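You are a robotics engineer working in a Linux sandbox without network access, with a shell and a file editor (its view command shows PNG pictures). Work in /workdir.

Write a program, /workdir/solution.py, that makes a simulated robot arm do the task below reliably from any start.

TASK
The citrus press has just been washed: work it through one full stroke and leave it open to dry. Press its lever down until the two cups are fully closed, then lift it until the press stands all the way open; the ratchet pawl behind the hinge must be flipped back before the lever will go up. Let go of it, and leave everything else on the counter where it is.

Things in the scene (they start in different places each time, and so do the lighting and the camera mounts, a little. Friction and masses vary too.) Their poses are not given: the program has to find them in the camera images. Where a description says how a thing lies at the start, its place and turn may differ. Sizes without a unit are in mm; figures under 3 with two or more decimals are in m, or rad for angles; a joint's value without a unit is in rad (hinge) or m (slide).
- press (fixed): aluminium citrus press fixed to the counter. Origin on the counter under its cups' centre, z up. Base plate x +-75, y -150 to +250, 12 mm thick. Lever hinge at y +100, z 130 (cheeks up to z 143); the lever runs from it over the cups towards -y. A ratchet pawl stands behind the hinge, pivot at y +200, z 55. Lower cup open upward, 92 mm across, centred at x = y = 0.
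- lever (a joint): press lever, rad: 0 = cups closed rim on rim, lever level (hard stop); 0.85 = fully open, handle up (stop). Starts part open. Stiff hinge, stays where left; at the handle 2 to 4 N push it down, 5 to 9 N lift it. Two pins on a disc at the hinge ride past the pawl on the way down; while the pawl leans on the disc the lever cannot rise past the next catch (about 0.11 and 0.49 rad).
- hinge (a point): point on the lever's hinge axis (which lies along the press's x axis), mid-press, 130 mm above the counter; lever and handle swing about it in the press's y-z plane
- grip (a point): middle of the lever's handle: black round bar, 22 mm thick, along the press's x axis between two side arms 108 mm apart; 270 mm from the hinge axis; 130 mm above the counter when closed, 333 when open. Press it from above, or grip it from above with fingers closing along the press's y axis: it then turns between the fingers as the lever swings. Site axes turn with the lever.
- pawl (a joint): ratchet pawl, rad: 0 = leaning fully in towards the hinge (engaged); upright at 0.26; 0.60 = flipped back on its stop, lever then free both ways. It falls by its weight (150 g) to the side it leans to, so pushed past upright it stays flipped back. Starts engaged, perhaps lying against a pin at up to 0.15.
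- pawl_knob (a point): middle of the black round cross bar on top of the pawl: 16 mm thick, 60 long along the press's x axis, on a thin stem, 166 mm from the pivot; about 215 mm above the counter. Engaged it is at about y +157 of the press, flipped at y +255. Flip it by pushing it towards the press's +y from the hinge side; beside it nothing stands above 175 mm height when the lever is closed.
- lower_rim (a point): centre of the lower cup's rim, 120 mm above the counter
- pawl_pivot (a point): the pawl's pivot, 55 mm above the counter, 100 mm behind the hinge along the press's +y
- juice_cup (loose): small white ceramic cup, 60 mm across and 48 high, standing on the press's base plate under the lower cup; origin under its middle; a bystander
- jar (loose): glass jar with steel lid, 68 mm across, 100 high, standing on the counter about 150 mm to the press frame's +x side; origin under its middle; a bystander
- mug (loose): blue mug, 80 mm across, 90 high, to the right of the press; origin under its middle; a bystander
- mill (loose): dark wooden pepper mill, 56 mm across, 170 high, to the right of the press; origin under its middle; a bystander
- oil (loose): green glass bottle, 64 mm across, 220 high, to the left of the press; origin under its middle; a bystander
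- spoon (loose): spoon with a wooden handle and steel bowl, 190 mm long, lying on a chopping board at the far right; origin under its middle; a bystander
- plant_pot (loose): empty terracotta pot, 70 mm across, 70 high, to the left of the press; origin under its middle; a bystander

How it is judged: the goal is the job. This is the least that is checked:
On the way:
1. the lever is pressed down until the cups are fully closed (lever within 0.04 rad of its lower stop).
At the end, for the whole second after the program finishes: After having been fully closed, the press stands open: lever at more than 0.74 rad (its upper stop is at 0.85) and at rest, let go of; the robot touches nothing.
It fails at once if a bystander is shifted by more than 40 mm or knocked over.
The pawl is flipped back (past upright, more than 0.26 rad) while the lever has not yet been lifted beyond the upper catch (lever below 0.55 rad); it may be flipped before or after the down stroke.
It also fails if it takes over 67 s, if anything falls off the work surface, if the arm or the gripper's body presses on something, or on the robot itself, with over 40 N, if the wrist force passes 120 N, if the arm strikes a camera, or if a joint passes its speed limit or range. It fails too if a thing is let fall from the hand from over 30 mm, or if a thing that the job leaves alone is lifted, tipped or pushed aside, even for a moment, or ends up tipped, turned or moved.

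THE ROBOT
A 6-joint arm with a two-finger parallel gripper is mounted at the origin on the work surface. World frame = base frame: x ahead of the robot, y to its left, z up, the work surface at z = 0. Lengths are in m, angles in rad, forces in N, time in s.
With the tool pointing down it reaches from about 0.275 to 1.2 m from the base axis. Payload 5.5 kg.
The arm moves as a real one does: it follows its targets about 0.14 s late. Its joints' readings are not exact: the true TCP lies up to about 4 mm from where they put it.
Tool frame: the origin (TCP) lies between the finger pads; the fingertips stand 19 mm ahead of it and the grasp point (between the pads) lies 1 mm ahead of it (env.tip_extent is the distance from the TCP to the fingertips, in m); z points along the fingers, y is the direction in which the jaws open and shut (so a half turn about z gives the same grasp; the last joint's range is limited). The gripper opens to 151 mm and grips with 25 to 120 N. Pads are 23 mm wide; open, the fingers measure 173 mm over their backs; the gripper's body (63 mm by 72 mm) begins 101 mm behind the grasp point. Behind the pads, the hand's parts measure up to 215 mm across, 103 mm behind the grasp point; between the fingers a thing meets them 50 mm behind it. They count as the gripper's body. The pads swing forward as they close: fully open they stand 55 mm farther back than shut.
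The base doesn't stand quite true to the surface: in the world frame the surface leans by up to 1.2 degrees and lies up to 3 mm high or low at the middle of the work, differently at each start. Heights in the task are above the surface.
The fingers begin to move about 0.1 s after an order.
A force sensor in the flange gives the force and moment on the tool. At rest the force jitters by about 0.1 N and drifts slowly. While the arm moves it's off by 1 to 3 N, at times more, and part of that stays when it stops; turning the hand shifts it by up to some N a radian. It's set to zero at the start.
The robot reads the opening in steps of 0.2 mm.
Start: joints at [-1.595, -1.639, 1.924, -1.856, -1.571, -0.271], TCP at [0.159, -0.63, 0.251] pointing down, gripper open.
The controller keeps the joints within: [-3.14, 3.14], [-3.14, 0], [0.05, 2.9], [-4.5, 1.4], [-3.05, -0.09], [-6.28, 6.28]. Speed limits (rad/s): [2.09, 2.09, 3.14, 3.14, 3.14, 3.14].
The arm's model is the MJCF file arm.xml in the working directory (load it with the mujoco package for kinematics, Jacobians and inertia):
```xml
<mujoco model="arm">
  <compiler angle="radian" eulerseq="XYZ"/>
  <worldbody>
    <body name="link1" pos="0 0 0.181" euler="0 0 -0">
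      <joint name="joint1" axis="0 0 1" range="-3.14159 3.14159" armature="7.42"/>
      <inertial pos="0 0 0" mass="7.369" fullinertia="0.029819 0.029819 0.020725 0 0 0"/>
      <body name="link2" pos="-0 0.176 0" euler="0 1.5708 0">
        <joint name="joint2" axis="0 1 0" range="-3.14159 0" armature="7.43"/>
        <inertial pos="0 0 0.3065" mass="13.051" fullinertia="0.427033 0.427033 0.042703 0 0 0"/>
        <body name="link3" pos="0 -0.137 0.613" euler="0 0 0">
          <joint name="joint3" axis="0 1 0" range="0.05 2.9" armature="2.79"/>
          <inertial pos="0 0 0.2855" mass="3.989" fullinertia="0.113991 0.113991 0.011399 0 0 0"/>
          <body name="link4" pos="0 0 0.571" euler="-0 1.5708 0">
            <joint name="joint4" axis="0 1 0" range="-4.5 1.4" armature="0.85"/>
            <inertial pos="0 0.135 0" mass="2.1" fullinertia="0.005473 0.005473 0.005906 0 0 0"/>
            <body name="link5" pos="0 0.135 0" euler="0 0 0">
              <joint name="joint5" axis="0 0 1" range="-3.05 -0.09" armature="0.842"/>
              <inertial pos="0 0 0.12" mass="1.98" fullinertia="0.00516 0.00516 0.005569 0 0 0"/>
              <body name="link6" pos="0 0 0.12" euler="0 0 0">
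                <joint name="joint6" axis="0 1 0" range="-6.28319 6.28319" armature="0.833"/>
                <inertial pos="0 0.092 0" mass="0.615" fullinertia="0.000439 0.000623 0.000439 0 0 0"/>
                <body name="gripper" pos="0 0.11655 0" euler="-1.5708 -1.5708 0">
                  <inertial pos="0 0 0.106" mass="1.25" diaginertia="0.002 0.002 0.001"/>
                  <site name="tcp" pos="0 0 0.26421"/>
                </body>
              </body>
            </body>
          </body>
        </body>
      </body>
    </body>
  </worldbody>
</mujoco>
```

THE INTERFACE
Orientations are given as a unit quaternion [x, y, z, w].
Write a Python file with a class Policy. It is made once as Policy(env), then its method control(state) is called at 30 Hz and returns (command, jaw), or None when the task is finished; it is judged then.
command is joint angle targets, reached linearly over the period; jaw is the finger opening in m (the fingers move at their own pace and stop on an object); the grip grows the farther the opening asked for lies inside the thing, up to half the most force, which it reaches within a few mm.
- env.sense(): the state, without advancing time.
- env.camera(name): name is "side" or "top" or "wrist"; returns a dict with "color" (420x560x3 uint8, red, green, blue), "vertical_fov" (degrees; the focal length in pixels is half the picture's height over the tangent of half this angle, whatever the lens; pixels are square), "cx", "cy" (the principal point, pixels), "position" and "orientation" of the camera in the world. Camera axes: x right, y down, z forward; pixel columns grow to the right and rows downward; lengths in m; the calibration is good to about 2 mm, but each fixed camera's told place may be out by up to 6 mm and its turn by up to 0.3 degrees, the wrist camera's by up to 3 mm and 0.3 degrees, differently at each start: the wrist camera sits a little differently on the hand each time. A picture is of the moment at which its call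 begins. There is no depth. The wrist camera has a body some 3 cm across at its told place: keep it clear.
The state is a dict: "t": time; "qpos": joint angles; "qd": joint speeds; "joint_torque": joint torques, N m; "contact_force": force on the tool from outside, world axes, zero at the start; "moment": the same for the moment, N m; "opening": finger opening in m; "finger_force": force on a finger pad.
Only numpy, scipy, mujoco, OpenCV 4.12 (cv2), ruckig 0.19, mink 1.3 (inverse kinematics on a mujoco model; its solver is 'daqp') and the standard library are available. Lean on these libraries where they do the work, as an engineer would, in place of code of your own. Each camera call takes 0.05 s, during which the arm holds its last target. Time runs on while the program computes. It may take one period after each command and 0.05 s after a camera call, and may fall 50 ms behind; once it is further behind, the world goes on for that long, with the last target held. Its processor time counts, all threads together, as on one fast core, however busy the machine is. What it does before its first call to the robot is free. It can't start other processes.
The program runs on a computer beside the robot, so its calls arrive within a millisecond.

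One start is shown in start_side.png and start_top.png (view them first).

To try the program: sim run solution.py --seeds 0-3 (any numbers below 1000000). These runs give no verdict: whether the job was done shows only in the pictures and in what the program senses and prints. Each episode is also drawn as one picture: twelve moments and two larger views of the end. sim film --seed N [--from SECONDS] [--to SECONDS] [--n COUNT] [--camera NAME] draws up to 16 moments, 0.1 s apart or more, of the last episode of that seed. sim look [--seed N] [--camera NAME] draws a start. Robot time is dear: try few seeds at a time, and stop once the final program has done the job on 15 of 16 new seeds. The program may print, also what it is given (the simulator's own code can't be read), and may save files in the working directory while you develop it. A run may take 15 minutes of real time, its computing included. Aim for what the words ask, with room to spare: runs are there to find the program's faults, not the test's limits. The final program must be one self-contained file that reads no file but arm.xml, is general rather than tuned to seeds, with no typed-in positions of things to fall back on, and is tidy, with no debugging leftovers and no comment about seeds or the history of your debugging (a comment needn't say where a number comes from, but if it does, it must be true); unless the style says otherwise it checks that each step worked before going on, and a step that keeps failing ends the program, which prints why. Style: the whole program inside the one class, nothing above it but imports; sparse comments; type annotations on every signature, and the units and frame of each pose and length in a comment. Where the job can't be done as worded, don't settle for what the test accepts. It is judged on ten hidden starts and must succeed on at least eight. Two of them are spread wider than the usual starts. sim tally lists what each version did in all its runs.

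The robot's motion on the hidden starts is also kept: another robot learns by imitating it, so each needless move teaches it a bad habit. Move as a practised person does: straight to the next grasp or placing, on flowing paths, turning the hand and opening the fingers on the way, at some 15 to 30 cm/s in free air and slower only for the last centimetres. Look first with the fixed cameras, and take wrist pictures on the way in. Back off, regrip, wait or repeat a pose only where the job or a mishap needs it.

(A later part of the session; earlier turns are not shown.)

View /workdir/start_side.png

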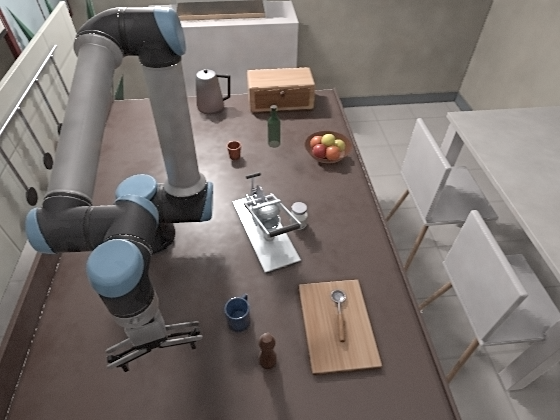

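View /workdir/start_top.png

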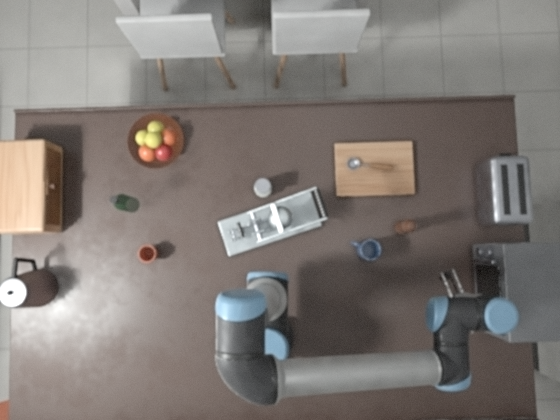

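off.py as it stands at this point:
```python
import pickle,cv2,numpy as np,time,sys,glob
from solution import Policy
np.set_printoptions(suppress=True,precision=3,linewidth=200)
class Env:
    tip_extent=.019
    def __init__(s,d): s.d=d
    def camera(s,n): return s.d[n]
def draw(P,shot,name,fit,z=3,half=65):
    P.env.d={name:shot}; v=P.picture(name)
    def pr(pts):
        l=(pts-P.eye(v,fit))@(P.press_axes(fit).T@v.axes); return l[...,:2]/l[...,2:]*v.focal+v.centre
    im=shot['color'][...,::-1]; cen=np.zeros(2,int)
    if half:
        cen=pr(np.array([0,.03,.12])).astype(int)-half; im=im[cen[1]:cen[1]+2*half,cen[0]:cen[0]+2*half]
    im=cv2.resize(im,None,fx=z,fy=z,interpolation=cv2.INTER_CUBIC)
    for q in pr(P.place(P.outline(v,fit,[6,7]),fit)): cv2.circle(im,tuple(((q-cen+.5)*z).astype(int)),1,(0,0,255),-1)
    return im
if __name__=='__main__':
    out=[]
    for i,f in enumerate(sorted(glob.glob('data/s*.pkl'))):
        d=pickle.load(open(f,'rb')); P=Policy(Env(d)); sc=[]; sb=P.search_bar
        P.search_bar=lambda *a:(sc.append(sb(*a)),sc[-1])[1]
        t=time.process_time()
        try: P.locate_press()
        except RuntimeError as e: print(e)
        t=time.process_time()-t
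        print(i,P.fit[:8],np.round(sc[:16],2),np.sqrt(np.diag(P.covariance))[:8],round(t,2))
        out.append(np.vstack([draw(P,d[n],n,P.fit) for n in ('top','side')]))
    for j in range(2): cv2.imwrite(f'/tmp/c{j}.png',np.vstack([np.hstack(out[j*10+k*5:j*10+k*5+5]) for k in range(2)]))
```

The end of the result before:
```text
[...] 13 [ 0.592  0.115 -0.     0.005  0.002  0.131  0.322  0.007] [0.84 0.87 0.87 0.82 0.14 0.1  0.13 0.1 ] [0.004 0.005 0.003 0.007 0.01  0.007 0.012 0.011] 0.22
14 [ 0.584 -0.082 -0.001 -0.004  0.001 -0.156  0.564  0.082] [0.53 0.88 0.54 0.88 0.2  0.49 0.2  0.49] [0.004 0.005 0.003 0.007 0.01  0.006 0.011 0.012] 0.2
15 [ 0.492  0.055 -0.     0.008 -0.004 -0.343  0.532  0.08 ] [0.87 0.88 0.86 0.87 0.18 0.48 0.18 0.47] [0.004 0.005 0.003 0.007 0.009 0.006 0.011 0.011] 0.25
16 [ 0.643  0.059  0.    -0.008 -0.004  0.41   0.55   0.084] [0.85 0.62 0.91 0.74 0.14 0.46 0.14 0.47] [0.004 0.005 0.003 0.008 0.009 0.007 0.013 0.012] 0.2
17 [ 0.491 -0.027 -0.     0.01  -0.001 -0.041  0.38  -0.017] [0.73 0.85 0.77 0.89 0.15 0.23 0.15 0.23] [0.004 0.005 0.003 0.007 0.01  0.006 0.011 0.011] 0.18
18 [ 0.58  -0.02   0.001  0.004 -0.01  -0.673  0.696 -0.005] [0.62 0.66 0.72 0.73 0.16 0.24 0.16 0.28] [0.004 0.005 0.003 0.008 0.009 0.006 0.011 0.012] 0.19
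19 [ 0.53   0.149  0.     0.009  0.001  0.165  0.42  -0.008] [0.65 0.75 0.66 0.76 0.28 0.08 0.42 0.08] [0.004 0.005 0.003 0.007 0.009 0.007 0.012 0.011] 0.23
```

```bash
cd /workdir; mkdir -p logs; cat > logtail.txt <<'E'


import pickle, time
Base = Policy
class Env:
    def __init__(s, env): s.e=env; s.tip_extent=env.tip_extent; s.shots=[]
    def sense(s): return s.e.sense()
    def camera(s, n):
        c=s.e.camera(n); s.shots.append([n,c]); return c
class Policy(Base):
    def __init__(s, env):
        super().__init__(Env(env)); s.log=[]; s.looks=[]; s.sc=[]
    def search_bar(s,*a):
        r=super().search_bar(*a); s.sc.append(round(float(r),2)); return r
    def look(s,*a):
        f,c=s.fit.copy(),s.covariance.copy(); s.sc=[]; t=time.process_time(); r=super().look(*a)
        s.looks.append(dict(t=s.state['t'],shot=s.env.shots[-1][1],f0=f,c0=c,f1=s.fit.copy(),opening=s.state['opening']))
        print('look',round(s.state['t'],2),np.round(f[:8],3),'->',np.round(s.fit[:8],3),s.sc,round(time.process_time()-t,3)); return r
    def joint_moved(s,j,a):
        print('moved',round(s.state['t'],2),j,round(float(a),3),np.round(s.force(),1)); super().joint_moved(j,a)
    def control(s, st):
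        np.set_printoptions(suppress=True,linewidth=200)
        r=super().control(st)
        g=s.script; names=[]
        while g is not None and hasattr(g,'gi_code'): names.append(g.gi_code.co_name); g=g.gi_yieldfrom
        s.log.append(dict(st,tcp=s.tcp(),pt=s.point+s.give,give=s.give.copy(),F=s.force(),jaw=s.jaw,ph=[n for n in names if n!='travel'][-1]))
        if r is None:
            k='k%d'%int(abs(s.env.shots[0][1]['position'][0]*1e8)); print(k)
            pickle.dump(dict(log=s.log,looks=s.looks,shots=s.env.shots[:2]),open(f'/workdir/logs/{k}.pkl','wb'))
        return r
E
cat > dev.sh <<'E'
cd /workdir; cat ${2:-solution.py} logtail.txt > dev.py; sim run dev.py --seeds $1 | tee /tmp/o.txt
python - <<'P'
import re,os
for s,k in re.findall(r'seed (\d+):.*?(k\d+)',open('/tmp/o.txt').read(),re.S): os.rename(f'logs/{k}.pkl',f'logs/r{s}.pkl')
P
E
cat > show.py <<'E'
import pickle,sys,numpy as np
np.set_printoptions(suppress=True,precision=1,linewidth=200,floatmode='fixed')
L=pickle.load(open(f'logs/r{sys.argv[1]}.pkl','rb'))['log']; a,b,n=map(float,sys.argv[2:5])
for i,l in enumerate(L):
    if a<=l['t']<=b and i%n==0:
        v=np.linalg.norm(l['tcp']-L[i-1]['tcp'])/(l['t']-L[i-1]['t'])
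        print(f"{l['t']:.2f} {l['ph'][:8]}",l['pt']*1e3,l['tcp']*1e3,f'v{v*1e3:.0f} F',l['F'],'g',l['give'][1:]*1e3,f"o{l['opening']*1e3:.1f} f{l['finger_force']:.0f}")
E
bash dev.sh 0
```

```text
seed 0: ran (19.63 s)
  peaks (forces smoothed over 0.04 s; joint_speed as a share of its limit): {'wrist_N': 32.71, 'joint_speed': 0.29}
  printed:
    look 2.2 [0.556 0.043 0.001 0.013 0.002 0.216 0.638 0.04 ] -> [0.555 0.04  0.    0.012 0.002 0.218 0.635 0.039] [0.6, 0.0] 0.068
    look 2.65 [0.555 0.04  0.    0.012 0.002 0.218 0.635 0.039] -> [ 0.554  0.04  -0.001  0.01   0.001  0.219  0.636  0.04 ] [0.95, 0.0] 0.071
    moved 4.97 6 0.022 [-2.4  2.1 13. ]
    moved 7.5 7 0.6 [-0.2  0.6  1.5]
    look 8.3 [ 0.554  0.04  -0.001  0.01   0.001  0.219  0.022  0.6  ] -> [ 0.554  0.04   0.     0.013 -0.002  0.221  0.022  0.6  ] [0.06, 0.25] 0.066
    look 8.88 [ 0.554  0.04   0.     0.013 -0.002  0.221  0.022  0.6  ] -> [ 0.554  0.04   0.001  0.015 -0.003  0.221  0.022  0.6  ] [0.19, 0.0] 0.062
    open_press: the pawl is not flipped back.
    moved 11.9 7 0.6 [0.1 0.3 1. ]
    look 12.7 [ 0.554  0.04   0.001  0.015 -0.003  0.221  0.022  0.6  ] -> [ 0.554  0.039  0.001  0.014 -0.004  0.221  0.022  0.6  ] [0.09, 0.24] 0.046
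    look 13.28 [ 0.554  0.039  0.001  0.014 -0.004  0.221  0.022  0.6  ] -> [ 0.554  0.039  0.002  0.015 -0.004  0.221  0.022  0.6  ] [0.18, 0.0] 0.068
    open_press: the pawl is not flipped back.
    moved 16.3 7 0.6 [-0.4  0.2  1. ]
    look 17.1 [ 0.554  0.039  0.002  0.015 -0.004  0.221  0.022  0.6  ] -> [ 0.554  0.039  0.002  0.014 -0.005  0.221  0.022  0.6  ] [0.1, 0.24] 0.052
    look 17.68 [ 0.554  0.039  0.002  0.014 -0.005  0.221  0.022  0.6  ] -> [ 0.554  0.039  0.002  0.015 -0.005  0.22   0.022  0.6  ] [0.2, 0.0] 0.059
    open_press: the pawl is not flipped back.
    Giving up: the pawl is not flipped back.
    k35010512
seed 0 drawn, picture: /workdir/pics/film_21_0.png
1 run
```

```bash
cd /workdir; python show.py 0 0 10 2; cat > wr.py <<'E'
import pickle,sys,numpy as np,cv2
from off import *
rows=[]
for s in sys.argv[1:]:
    D=pickle.load(open(f'logs/r{s}.pkl','rb')); P=Policy(Env({}))
    rows+=[draw(P,l['shot'],'wrist',l['f1'],z=1,half=0) for l in D['looks'][:6]]
while len(rows)%3: rows.append(rows[0]*0)
cv2.imwrite('/tmp/w.png',np.vstack([np.hstack(rows[i:i+3]) for i in range(0,len(rows),3)]))
E
python wr.py 0
```

View /tmp/w.png

View /workdir/pics/film_21_0.png

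```text
0.00 approach [-531.7 -569.1  257.8] [-531.7 -569.1  257.8] v-36 F [0.0 0.0 0.0] g [0.0 0.0] o150.7 f0
0.17 approach [-531.6 -569.0  257.9] [-531.7 -569.1  257.8] v0 F [0.2 0.0 0.1] g [0.0 0.0] o150.7 f0
0.23 approach [-530.4 -568.0  258.8] [-531.7 -569.2  257.8] v1 F [-0.1 -0.1 -0.1] g [0.0 0.0] o148.0 f0
0.30 approach [-527.4 -565.5  260.9] [-531.5 -568.9  258.0] v7 F [-0.6 -0.3 -0.2] g [0.0 0.0] o140.7 f0
0.37 approach [-522.3 -561.1  264.5] [-530.5 -568.0  258.6] v28 F [-1.0 -0.5 -0.5] g [0.0 0.0] o131.9 f0
0.43 approach [-515.0 -555.0  269.5] [-528.1 -566.0  260.3] v64 F [-1.2 -0.9 -0.7] g [0.0 0.0] o121.4 f0
0.50 approach [-505.6 -546.9  275.6] [-523.8 -562.3  263.3] v107 F [-1.2 -0.8 -0.6] g [0.0 0.0] o109.6 f0
0.57 approach [-493.9 -537.0  282.7] [-517.4 -556.9  267.6] v152 F [-1.2 -0.5 -1.8] g [0.0 0.0] o96.5 f0
0.63 approach [-480.5 -525.6  290.4] [-508.9 -549.7  273.1] v199 F [-1.5 -0.2 -1.4] g [0.0 0.0] o83.3 f0
0.70 approach [-466.5 -513.7  298.1] [-498.2 -540.8  279.8] v243 F [-2.2 -0.6 -0.7] g [0.0 0.0] o72.4 f0
0.77 approach [-452.3 -501.6  305.4] [-485.8 -530.3  287.1] v274 F [-2.6 -0.2  0.7] g [0.0 0.0] o61.7 f0
0.83 approach [-438.0 -489.5  312.4] [-472.3 -519.0  294.7] v291 F [-2.3 -0.2  0.2] g [0.0 0.0] o51.1 f0
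0.90 approach [-423.7 -477.3  319.1] [-458.3 -507.2  302.1] v297 F [-2.0 -0.1 -0.3] g [0.0 0.0] o40.4 f0
0.97 approach [-409.3 -465.0  325.6] [-444.1 -495.1  309.3] v299 F [-2.9 -0.1 -0.8] g [0.0 0.0] o29.7 f0
1.03 approach [-394.8 -452.7  331.8] [-429.8 -483.0  316.1] v300 F [-1.9  1.1  0.6] g [0.0 0.0] o19.1 f0
1.10 approach [-380.2 -440.3  337.8] [-415.4 -470.8  322.7] v300 F [-2.7  0.6 -0.4] g [0.0 0.0] o9.1 f0
1.17 approach [-365.6 -427.9  343.5] [-401.0 -458.5  329.0] v299 F [-3.1  0.6 -0.7] g [0.0 0.0] o7.9 f0
1.23 approach [-351.0 -415.4  349.0] [-386.4 -446.1  335.1] v300 F [-4.0  0.9 -0.5] g [0.0 0.0] o7.9 f0
1.30 approach [-336.3 -403.0  354.4] [-371.9 -433.8  341.0] v300 F [-5.6  0.8 -0.3] g [0.0 0.0] o7.9 f0
1.37 approach [-321.6 -390.4  359.5] [-357.2 -421.3  346.6] v299 F [-5.2  2.5 -0.7] g [0.0 0.0] o7.9 f0
1.43 approach [-306.8 -377.9  364.4] [-342.6 -408.9  352.0] v300 F [-5.9 -0.3 -0.2] g [0.0 0.0] o7.9 f0
1.50 approach [-292.0 -365.3  369.1] [-327.9 -396.4  357.2] v300 F [-6.3  1.4 -0.2] g [0.0 0.0] o7.9 f0
1.57 approach [-277.2 -352.6  373.5] [-313.1 -383.8  362.2] v299 F [-8.0  0.5 -0.1] g [0.0 0.0] o7.9 f0
1.63 approach [-262.3 -340.0  377.8] [-298.3 -371.2  366.9] v300 F [-8.0 -0.2  0.9] g [0.0 0.0] o7.9 f0
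1.70 approach [-247.3 -327.3  381.9] [-283.5 -358.6  371.5] v300 F [-8.8 -0.3 -0.2] g [0.0 0.0] o7.9 f0
1.77 approach [-232.4 -314.6  385.7] [-268.6 -346.0  375.9] v299 F [-9.3  0.5 -0.8] g [0.0 0.0] o7.9 f0
1.83 approach [-217.4 -301.8  389.3] [-253.7 -333.3  380.0] v300 F [-10.0  -0.7  -0.2] g [0.0 0.0] o7.9 f0
1.90 approach [-202.4 -289.1  392.6] [-238.8 -320.6  384.0] v300 F [-10.0  -1.6  -0.0] g [0.0 0.0] o7.9 f0
1.97 approach [-187.3 -276.2  395.7] [-223.8 -307.9  387.6] v299 F [-10.3  -2.5  -0.2] g [0.0 0.0] o7.9 f0
2.03 approach [-172.2 -263.4  398.4] [-208.8 -295.1  391.1] v300 F [-10.5  -2.0   0.2] g [0.0 0.0] o7.9 f0
2.10 approach [-157.1 -250.6  400.9] [-193.8 -282.4  394.3] v300 F [-12.2  -2.6   0.6] g [0.0 0.0] o7.9 f0
2.17 approach [-142.0 -237.7  402.9] [-178.7 -269.6  397.1] v299 F [-12.8  -2.9  -0.5] g [0.0 0.0] o7.9 f0
2.28 approach [-126.8 -224.8  404.5] [-153.0 -246.7  401.5] v288 F [-8.7 -0.3  0.7] g [0.0 0.0] o7.9 f0
2.35 approach [-111.6 -212.0  405.5] [-142.9 -237.5  403.0] v201 F [-14.0  -5.0  -0.4] g [0.0 0.0] o7.9 f0
2.42 approach [ -96.3 -199.1  406.0] [-131.0 -227.7  404.1] v243 F [-13.7  -4.9  -0.3] g [0.0 0.0] o7.9 f0
2.48 approach [ -81.1 -186.2  405.8] [-117.2 -216.5  405.1] v274 F [-14.1  -5.2  -0.3] g [0.0 0.0] o7.9 f0
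2.55 approach [ -65.9 -173.3  404.7] [-102.5 -204.4  405.7] v288 F [-13.6  -5.1   0.0] g [0.0 0.0] o7.9 f0
2.62 approach [ -50.8 -160.4  402.3] [ -87.5 -192.0  405.8] v293 F [-13.5  -5.1   0.1] g [0.0 0.0] o7.9 f0
2.73 approach [ -35.9 -147.7  398.2] [ -62.3 -171.2  404.3] v277 F [-9.7 -2.1 -1.2] g [0.0 0.0] o7.9 f0
2.80 approach [ -21.8 -135.7  391.3] [ -52.4 -162.8  402.9] v196 F [-14.1  -6.4   0.0] g [0.0 0.0] o7.9 f0
2.87 approach [ -10.4 -126.0  380.9] [ -40.5 -152.9  399.7] v249 F [-14.3  -6.1   1.4] g [0.0 0.0] o7.9 f0
2.93 approach [  -3.6 -120.3  368.3] [ -27.6 -141.9  393.9] v273 F [-12.5  -4.3   1.5] g [0.0 0.0] o7.9 f0
3.00 approach [  -0.9 -117.9  356.4] [ -16.1 -131.9  384.9] v261 F [-12.8  -5.2   1.4] g [0.0 0.0] o7.9 f0
3.07 approach [  -0.2 -117.3  347.1] [  -8.0 -124.6  373.6] v226 F [-11.8  -3.5   0.5] g [0.0 0.0] o7.9 f0
3.13 approach [  -0.0 -117.2  340.6] [  -3.4 -120.4  362.0] v186 F [-12.7  -4.2  -0.7] g [0.0 0.0] o7.9 f0
3.20 approach [  -0.0 -117.1  335.7] [  -1.4 -118.3  352.0] v147 F [-13.3  -4.8  -0.8] g [0.0 0.0] o7.9 f0
3.27 close_pr [   0.0 -117.1  330.8] [  -0.6 -117.5  344.2] v108 F [0.0 0.4 1.1] g [0.0 0.0] o7.9 f0
3.33 close_pr [   0.0 -117.1  325.4] [  -0.2 -117.2  338.4] v82 F [-0.3  0.1  0.9] g [0.0 0.0] o7.9 f0
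3.40 close_pr [   0.0 -117.1  320.5] [  -0.1 -117.2  333.1] v79 F [-0.8  0.1  1.7] g [0.0 0.0] o7.9 f0
3.47 close_pr [   0.0 -120.0  316.5] [  -0.0 -117.2  327.8] v78 F [-1.4  1.1  5.2] g [0.0 0.0] o7.9 f3
3.53 close_pr [   0.0 -123.7  311.3] [   0.2 -118.1  323.4] v66 F [-1.7 -6.6  9.4] g [0.0 0.0] o7.9 f5
3.60 close_pr [   0.0 -128.4  304.0] [   0.3 -120.6  319.5] v72 F [-5.6 -9.5 12.4] g [0.0 0.0] o7.9 f6
3.67 close_pr [   0.0 -133.5  295.5] [   0.4 -123.9  314.6] v95 F [-4.8 -9.5 12.5] g [0.0 0.0] o7.9 f6
3.73 close_pr [   0.0 -138.4  286.8] [   0.5 -128.1  308.2] v122 F [-3.5 -9.6 11.7] g [0.0 0.0] o7.9 f6
3.80 close_pr [   0.0 -142.9  277.9] [   0.6 -132.8  300.4] v140 F [-1.7 -9.3 11.1] g [0.0 0.0] o7.9 f5
3.87 close_pr [   0.0 -147.1  268.8] [   0.6 -137.5  291.8] v147 F [-0.8 -8.9  9.2] g [0.0 0.0] o7.9 f4
3.93 close_pr [   0.0 -151.0  259.6] [   0.6 -142.0  283.0] v149 F [-0.5 -6.7  7.4] g [0.0 0.0] o7.9 f4
4.00 close_pr [   0.0 -154.5  250.2] [   0.6 -146.2  273.9] v150 F [-0.5 -4.6  7.3] g [0.0 0.0] o7.9 f3
4.07 close_pr [   0.0 -157.6  240.7] [   0.6 -150.1  264.7] v150 F [ 0.7 -6.0  8.0] g [0.0 0.0] o7.9 f3
4.13 close_pr [   0.0 -160.5  231.1] [   0.6 -153.7  255.3] v151 F [ 0.7 -6.6  6.6] g [0.0 0.0] o7.9 f3
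4.20 close_pr [   0.0 -162.9  221.5] [   0.6 -156.9  245.8] v151 F [ 1.0 -4.9  6.4] g [0.0 0.0] o7.9 f2
4.27 close_pr [   0.0 -165.0  211.7] [   0.5 -159.8  236.1] v151 F [ 0.6 -3.7  5.5] g [0.0 0.0] o7.9 f2
4.33 close_pr [   0.0 -166.7  201.8] [   0.5 -162.3  226.4] v151 F [-0.2 -2.0  4.9] g [0.0 0.0] o7.9 f2
4.40 close_pr [   0.0 -168.1  191.9] [   0.4 -164.5  216.6] v151 F [-0.4 -1.5  4.6] g [0.0 0.0] o7.9 f1
4.47 close_pr [   0.0 -169.1  182.4] [   0.4 -166.3  206.7] v151 F [ 0.5 -1.4  3.9] g [0.0 0.0] o7.9 f1
4.53 close_pr [   0.0 -169.6  174.7] [   0.4 -167.7  196.8] v150 F [ 0.5 -0.4  3.7] g [0.0 0.0] o7.9 f1
4.60 close_pr [   0.0 -169.8  169.9] [   0.3 -168.8  187.3] v141 F [ 0.7 -0.7  3.3] g [0.0 0.0] o7.9 f1
4.67 close_pr [   0.0 -169.9  167.6] [   0.2 -169.4  179.2] v114 F [ 0.4 -1.4  2.3] g [0.0 0.0] o7.9 f1
4.73 close_pr [   0.0 -169.9  166.5] [   0.1 -169.7  173.2] v81 F [ 0.7 -0.9  2.7] g [0.0 0.0] o7.9 f1
4.80 close_pr [   0.0 -169.9  165.5] [   0.1 -169.9  169.6] v46 F [ 0.4 -0.5  2.4] g [0.0 0.0] o7.9 f1
4.87 close_pr [   0.0 -170.0  164.5] [   0.1 -170.0  167.6] v26 F [-0.1 -0.5  3.3] g [0.0 0.0] o7.9 f1
4.93 close_pr [   0.0 -170.0  163.5] [   0.1 -170.0  166.3] v18 F [0.0 0.2 3.2] g [0.0 0.0] o7.9 f1
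5.00 flip_paw [   0.0 -170.0  163.6] [   0.3 -170.2  165.6] v9 F [-6.6  4.9 20.5] g [0.0 0.0] o7.9 f10
5.07 flip_paw [   0.0 -170.0  164.4] [   0.4 -170.3  165.3] v4 F [-11.6   8.5  30.8] g [0.0 0.0] o7.9 f15
5.13 flip_paw [   0.0 -169.8  167.4] [   0.4 -170.3  165.3] v1 F [-12.4   8.9  30.7] g [0.0 0.0] o7.9 f15
5.20 flip_paw [   0.0 -168.9  173.4] [   0.3 -170.2  165.7] v9 F [-7.2  4.4 15.5] g [0.0 0.0] o7.9 f8
5.27 flip_paw [   0.0 -166.0  182.0] [   0.0 -169.7  167.3] v31 F [-0.3 -0.6 -0.2] g [0.0 0.0] o7.9 f0
5.33 flip_paw [   0.0 -159.4  192.4] [  -0.2 -168.8  171.6] v80 F [-0.6 -0.5 -0.6] g [0.0 0.0] o7.9 f0
5.40 flip_paw [   0.0 -148.1  202.7] [  -0.2 -166.3  178.9] v127 F [-0.7 -0.6 -0.8] g [0.0 0.0] o7.9 f0
5.47 flip_paw [   0.0 -132.3  211.9] [  -0.1 -160.9  188.1] v172 F [-0.8 -1.5  0.7] g [0.0 0.0] o7.9 f0
5.53 flip_paw [   0.0 -113.9  218.9] [   0.1 -151.5  198.1] v217 F [-0.3 -2.2  1.4] g [0.0 0.0] o7.9 f0
5.60 flip_paw [  0.0 -94.6 223.9] [   0.3 -138.0  207.4] v256 F [-0.7 -1.3  2.0] g [0.0 0.0] o7.9 f0
5.67 flip_paw [  0.0 -74.9 227.4] [   0.5 -121.3  215.2] v281 F [ 0.6 -1.0  2.8] g [0.0 0.0] o7.9 f0
5.73 flip_paw [  0.0 -55.0 229.6] [   0.5 -102.9  221.2] v293 F [ 0.2 -1.1  3.2] g [0.0 0.0] o7.9 f0
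5.80 flip_paw [  0.0 -35.0 230.9] [  0.5 -83.5 225.4] v298 F [-0.1 -0.4  1.9] g [0.0 0.0] o7.9 f0
5.87 flip_paw [  0.0 -15.0 231.4] [  0.5 -63.8 228.3] v298 F [-0.3 -1.0  1.9] g [0.0 0.0] o7.9 f0
5.93 flip_paw [  0.0   4.9 231.2] [  0.5 -44.0 230.1] v300 F [0.7 0.1 2.1] g [0.0 0.0] o7.9 f0
6.00 flip_paw [  0.0  24.9 230.4] [  0.5 -24.0 231.0] v300 F [0.8 0.2 2.1] g [0.0 0.0] o7.9 f0
6.07 flip_paw [  0.0  44.9 229.1] [  0.5  -4.0 231.1] v299 F [-0.2  0.5  2.0] g [0.0 0.0] o7.9 f0
6.13 flip_paw [  0.0  64.6 227.5] [  0.5  16.0 230.6] v300 F [-1.1 -0.3  1.5] g [0.0 0.0] o7.9 f0
6.20 flip_paw [  0.0  82.7 225.7] [  0.5  35.9 229.6] v300 F [-0.5 -0.1  1.8] g [0.0 0.0] o7.9 f0
6.27 flip_paw [  0.0  98.0 224.3] [  0.4  55.5 228.1] v292 F [-1.4 -0.1  1.2] g [0.0 0.0] o7.9 f0
6.33 flip_paw [  0.0 110.3 223.2] [  0.4  73.9 226.5] v271 F [-1.0  0.4  1.8] g [0.0 0.0] o7.9 f0
6.40 flip_paw [  0.0 119.5 222.7] [  0.3  90.1 225.0] v235 F [-0.8  1.0  0.6] g [0.0 0.0] o7.9 f0
6.47 flip_paw [  0.0 126.7 222.4] [  0.2 103.6 223.9] v192 F [-1.2  1.0  1.2] g [0.0 0.0] o7.9 f0
6.53 flip_paw [  0.0 133.2 222.5] [  0.1 114.3 223.1] v151 F [-1.2  0.3  1.2] g [0.0 0.0] o7.9 f0
6.60 flip_paw [  0.0 139.8 222.7] [  0.0 122.7 222.7] v121 F [-0.7 -0.0  1.1] g [0.0 0.0] o7.9 f0
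6.67 flip_paw [  0.0 146.3 222.8] [  0.0 130.0 222.6] v106 F [ 0.1 -0.1  1.0] g [0.0 0.0] o7.9 f0
6.73 flip_paw [  0.0 152.8 223.0] [  0.0 136.7 222.6] v100 F [-0.3  0.3  1.4] g [0.0 0.0] o7.9 f0
6.80 flip_paw [  0.0 159.4 223.1] [  0.1 143.3 222.8] v99 F [-0.8 -0.5  1.5] g [0.0 0.0] o7.9 f0
6.87 flip_paw [  0.0 165.9 223.3] [  0.1 149.9 222.9] v98 F [-0.5 -0.1  1.9] g [0.0 0.0] o7.9 f0
6.93 flip_paw [  0.0 172.4 223.4] [  0.1 156.4 223.1] v98 F [-0.3 -0.3  1.9] g [0.0 0.0] o7.9 f0
7.00 flip_paw [  0.0 179.0 223.6] [  0.1 162.9 223.2] v98 F [-0.5  0.0  1.3] g [0.0 0.0] o7.9 f0
7.07 flip_paw [  0.0 185.5 223.7] [  0.1 169.5 223.4] v98 F [-0.7 -0.2  1.6] g [0.0 0.0] o7.9 f0
7.13 flip_paw [  0.0 192.0 223.9] [  0.1 176.0 223.5] v98 F [-0.8  0.1  1.8] g [0.0 0.0] o7.9 f0
7.20 flip_paw [  0.0 198.6 224.0] [  0.0 182.5 223.7] v98 F [-0.4  0.2  1.1] g [0.0 0.0] o7.9 f0
7.27 flip_paw [  0.0 204.8 224.2] [  0.0 189.1 223.8] v98 F [-0.8  0.4  1.0] g [0.0 0.0] o7.9 f0
7.33 flip_paw [  0.0 209.3 224.3] [  0.0 195.6 224.0] v97 F [-0.4 -0.2  0.9] g [0.0 0.0] o7.9 f0
7.40 flip_paw [  0.0 211.3 224.3] [  0.0 201.7 224.1] v89 F [-0.4  0.4  1.7] g [0.0 0.0] o7.9 f0
7.47 flip_paw [  0.0 211.6 224.4] [  0.0 206.6 224.2] v67 F [-0.4  0.7  1.1] g [0.0 0.0] o7.9 f0
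7.53 approach [  0.0 211.4 224.4] [  0.0 209.6 224.3] v37 F [-0.0  0.9  1.2] g [0.0 0.0] o7.9 f0
7.60 approach [  0.0 210.0 224.9] [ -0.0 210.9 224.3] v15 F [-0.2  0.4  1.1] g [0.0 0.0] o7.9 f0
7.67 approach [  0.0 206.0 226.3] [ -0.0 211.1 224.4] v2 F [-0.1  0.6  0.6] g [0.0 0.0] o7.9 f0
7.73 approach [  0.0 199.1 228.5] [ -0.1 210.0 224.8] v23 F [-0.1  1.5  0.9] g [0.0 0.0] o7.9 f0
7.80 approach [  0.0 189.1 231.6] [ -0.1 206.8 225.9] v60 F [0.1 1.8 0.8] g [0.0 0.0] o7.9 f0
7.87 approach [  0.0 176.1 235.4] [ -0.1 201.1 227.8] v102 F [-0.2  1.6  1.2] g [0.0 0.0] o7.9 f0
7.93 approach [  0.0 160.1 239.8] [ -0.0 192.4 230.5] v148 F [-0.1  2.6  1.0] g [0.0 0.0] o7.9 f0
8.00 approach [  0.0 141.6 244.4] [  0.0 180.7 234.0] v194 F [-1.0  1.8  1.0] g [0.0 0.0] o7.9 f0
8.07 approach [  0.0 122.2 248.9] [  0.1 166.1 238.0] v238 F [-0.8  2.2  1.0] g [0.0 0.0] o17.0 f0
8.13 approach [  0.0 102.6 253.0] [  0.2 149.0 242.4] v272 F [-0.7  0.7  0.9] g [0.0 0.0] o27.7 f0
8.20 approach [  0.0  83.0 256.7] [  0.3 130.5 246.9] v290 F [-1.0  1.2  1.6] g [0.0 0.0] o38.4 f0
8.27 approach [  0.0  63.3 260.1] [  0.4 111.2 251.1] v296 F [-0.1  0.7  1.2] g [0.0 0.0] o49.0 f0
8.38 approach [  0.0  43.5 263.0] [  1.1  78.7 257.0] v280 F [-0.9 -3.8  2.6] g [0.0 0.0] o59.9 f0
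8.45 approach [  0.0  23.6 265.5] [  1.2  65.8 259.0] v196 F [-0.9  2.3  1.4] g [0.0 0.0] o59.9 f0
8.52 approach [  0.0   3.7 267.5] [  0.9  50.2 261.4] v250 F [-1.0  2.1  1.0] g [0.0 0.0] o59.9 f0
8.58 approach [  0.0 -16.2 268.9] [  0.8  31.9 264.1] v283 F [-0.3  1.0  0.5] g [0.0 0.0] o59.9 f0
8.65 approach [  0.0 -36.2 269.7] [  0.7  12.5 266.3] v295 F [-0.8 -1.0  0.6] g [0.0 0.0] o59.9 f0
8.72 approach [  0.0 -56.2 269.6] [  0.6  -7.3 268.0] v298 F [-0.1  0.0  2.4] g [0.0 0.0] o59.9 f0
8.78 approach [  0.0 -76.2 268.5] [  0.6 -27.2 269.1] v299 F [0.9 0.3 1.5] g [0.0 0.0] o59.9 f0
8.85 approach [  0.0 -96.0 266.0] [  0.6 -47.2 269.4] v300 F [-1.0  0.9  0.9] g [0.0 0.0] o59.9 f0
8.97 approach [   0.0 -115.5  261.5] [  0.7 -80.3 267.2] v280 F [-1.0 -4.9  1.8] g [0.0 0.0] o59.9 f0
9.03 approach [   0.0 -134.1  254.4] [  0.6 -93.2 265.4] v196 F [-0.6  1.3  3.1] g [0.0 0.0] o59.9 f0
9.10 approach [   0.0 -150.5  243.3] [   0.7 -108.7  262.3] v251 F [-0.9  1.3  2.3] g [0.0 0.0] o59.9 f0
9.17 approach [   0.0 -161.8  229.0] [   0.8 -126.0  256.5] v279 F [-0.2 -0.2  2.6] g [0.0 0.0] o59.9 f0
9.23 approach [   0.0 -167.2  214.4] [   0.8 -142.4  247.1] v282 F [-0.6 -0.9  2.3] g [0.0 0.0] o59.9 f0
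9.30 approach [   0.0 -169.3  202.0] [   0.6 -155.1  234.5] v263 F [-0.5 -2.1  1.5] g [0.0 0.0] o59.9 f0
9.37 approach [   0.0 -169.8  192.7] [   0.4 -163.1  220.8] v229 F [-0.2 -1.4  0.8] g [0.0 0.0] o59.9 f0
9.43 approach [   0.0 -169.9  186.1] [   0.1 -167.1  208.1] v191 F [-0.4 -0.5  1.0] g [0.0 0.0] o59.9 f0
9.50 approach [   0.0 -169.9  181.1] [  -0.1 -168.8  197.6] v149 F [-0.8 -0.1  0.2] g [0.0 0.0] o59.9 f0
9.57 flip_paw [   0.0 -169.6  185.3] [  -0.1 -169.5  189.8] v109 F [-0.3 -0.2  0.9] g [0.0 0.0] o59.9 f0
9.63 flip_paw [   0.0 -167.9  191.3] [  -0.3 -169.6  184.9] v58 F [-0.1 -0.1 -1.1] g [0.0 0.0] o59.9 f0
9.70 flip_paw [   0.0 -163.3  199.0] [  -0.4 -169.1  185.2] v25 F [-0.5 -0.6 -0.4] g [0.0 0.0] o51.1 f0
9.77 flip_paw [   0.0 -154.6  207.2] [  -0.3 -167.8  189.5] v79 F [-0.8 -0.6  0.2] g [0.0 0.0] o40.4 f0
9.83 flip_paw [   0.0 -141.4  214.7] [  -0.2 -164.1  196.0] v124 F [-0.3 -1.4  0.8] g [0.0 0.0] o29.7 f0
9.90 flip_paw [   0.0 -124.5  221.0] [   0.0 -157.0  203.6] v169 F [-0.9 -1.2  0.8] g [0.0 0.0] o19.1 f0
9.97 flip_paw [   0.0 -105.4  225.6] [   0.2 -145.7  211.2] v214 F [-1.7 -1.3  0.5] g [0.0 0.0] o8.9 f0
```

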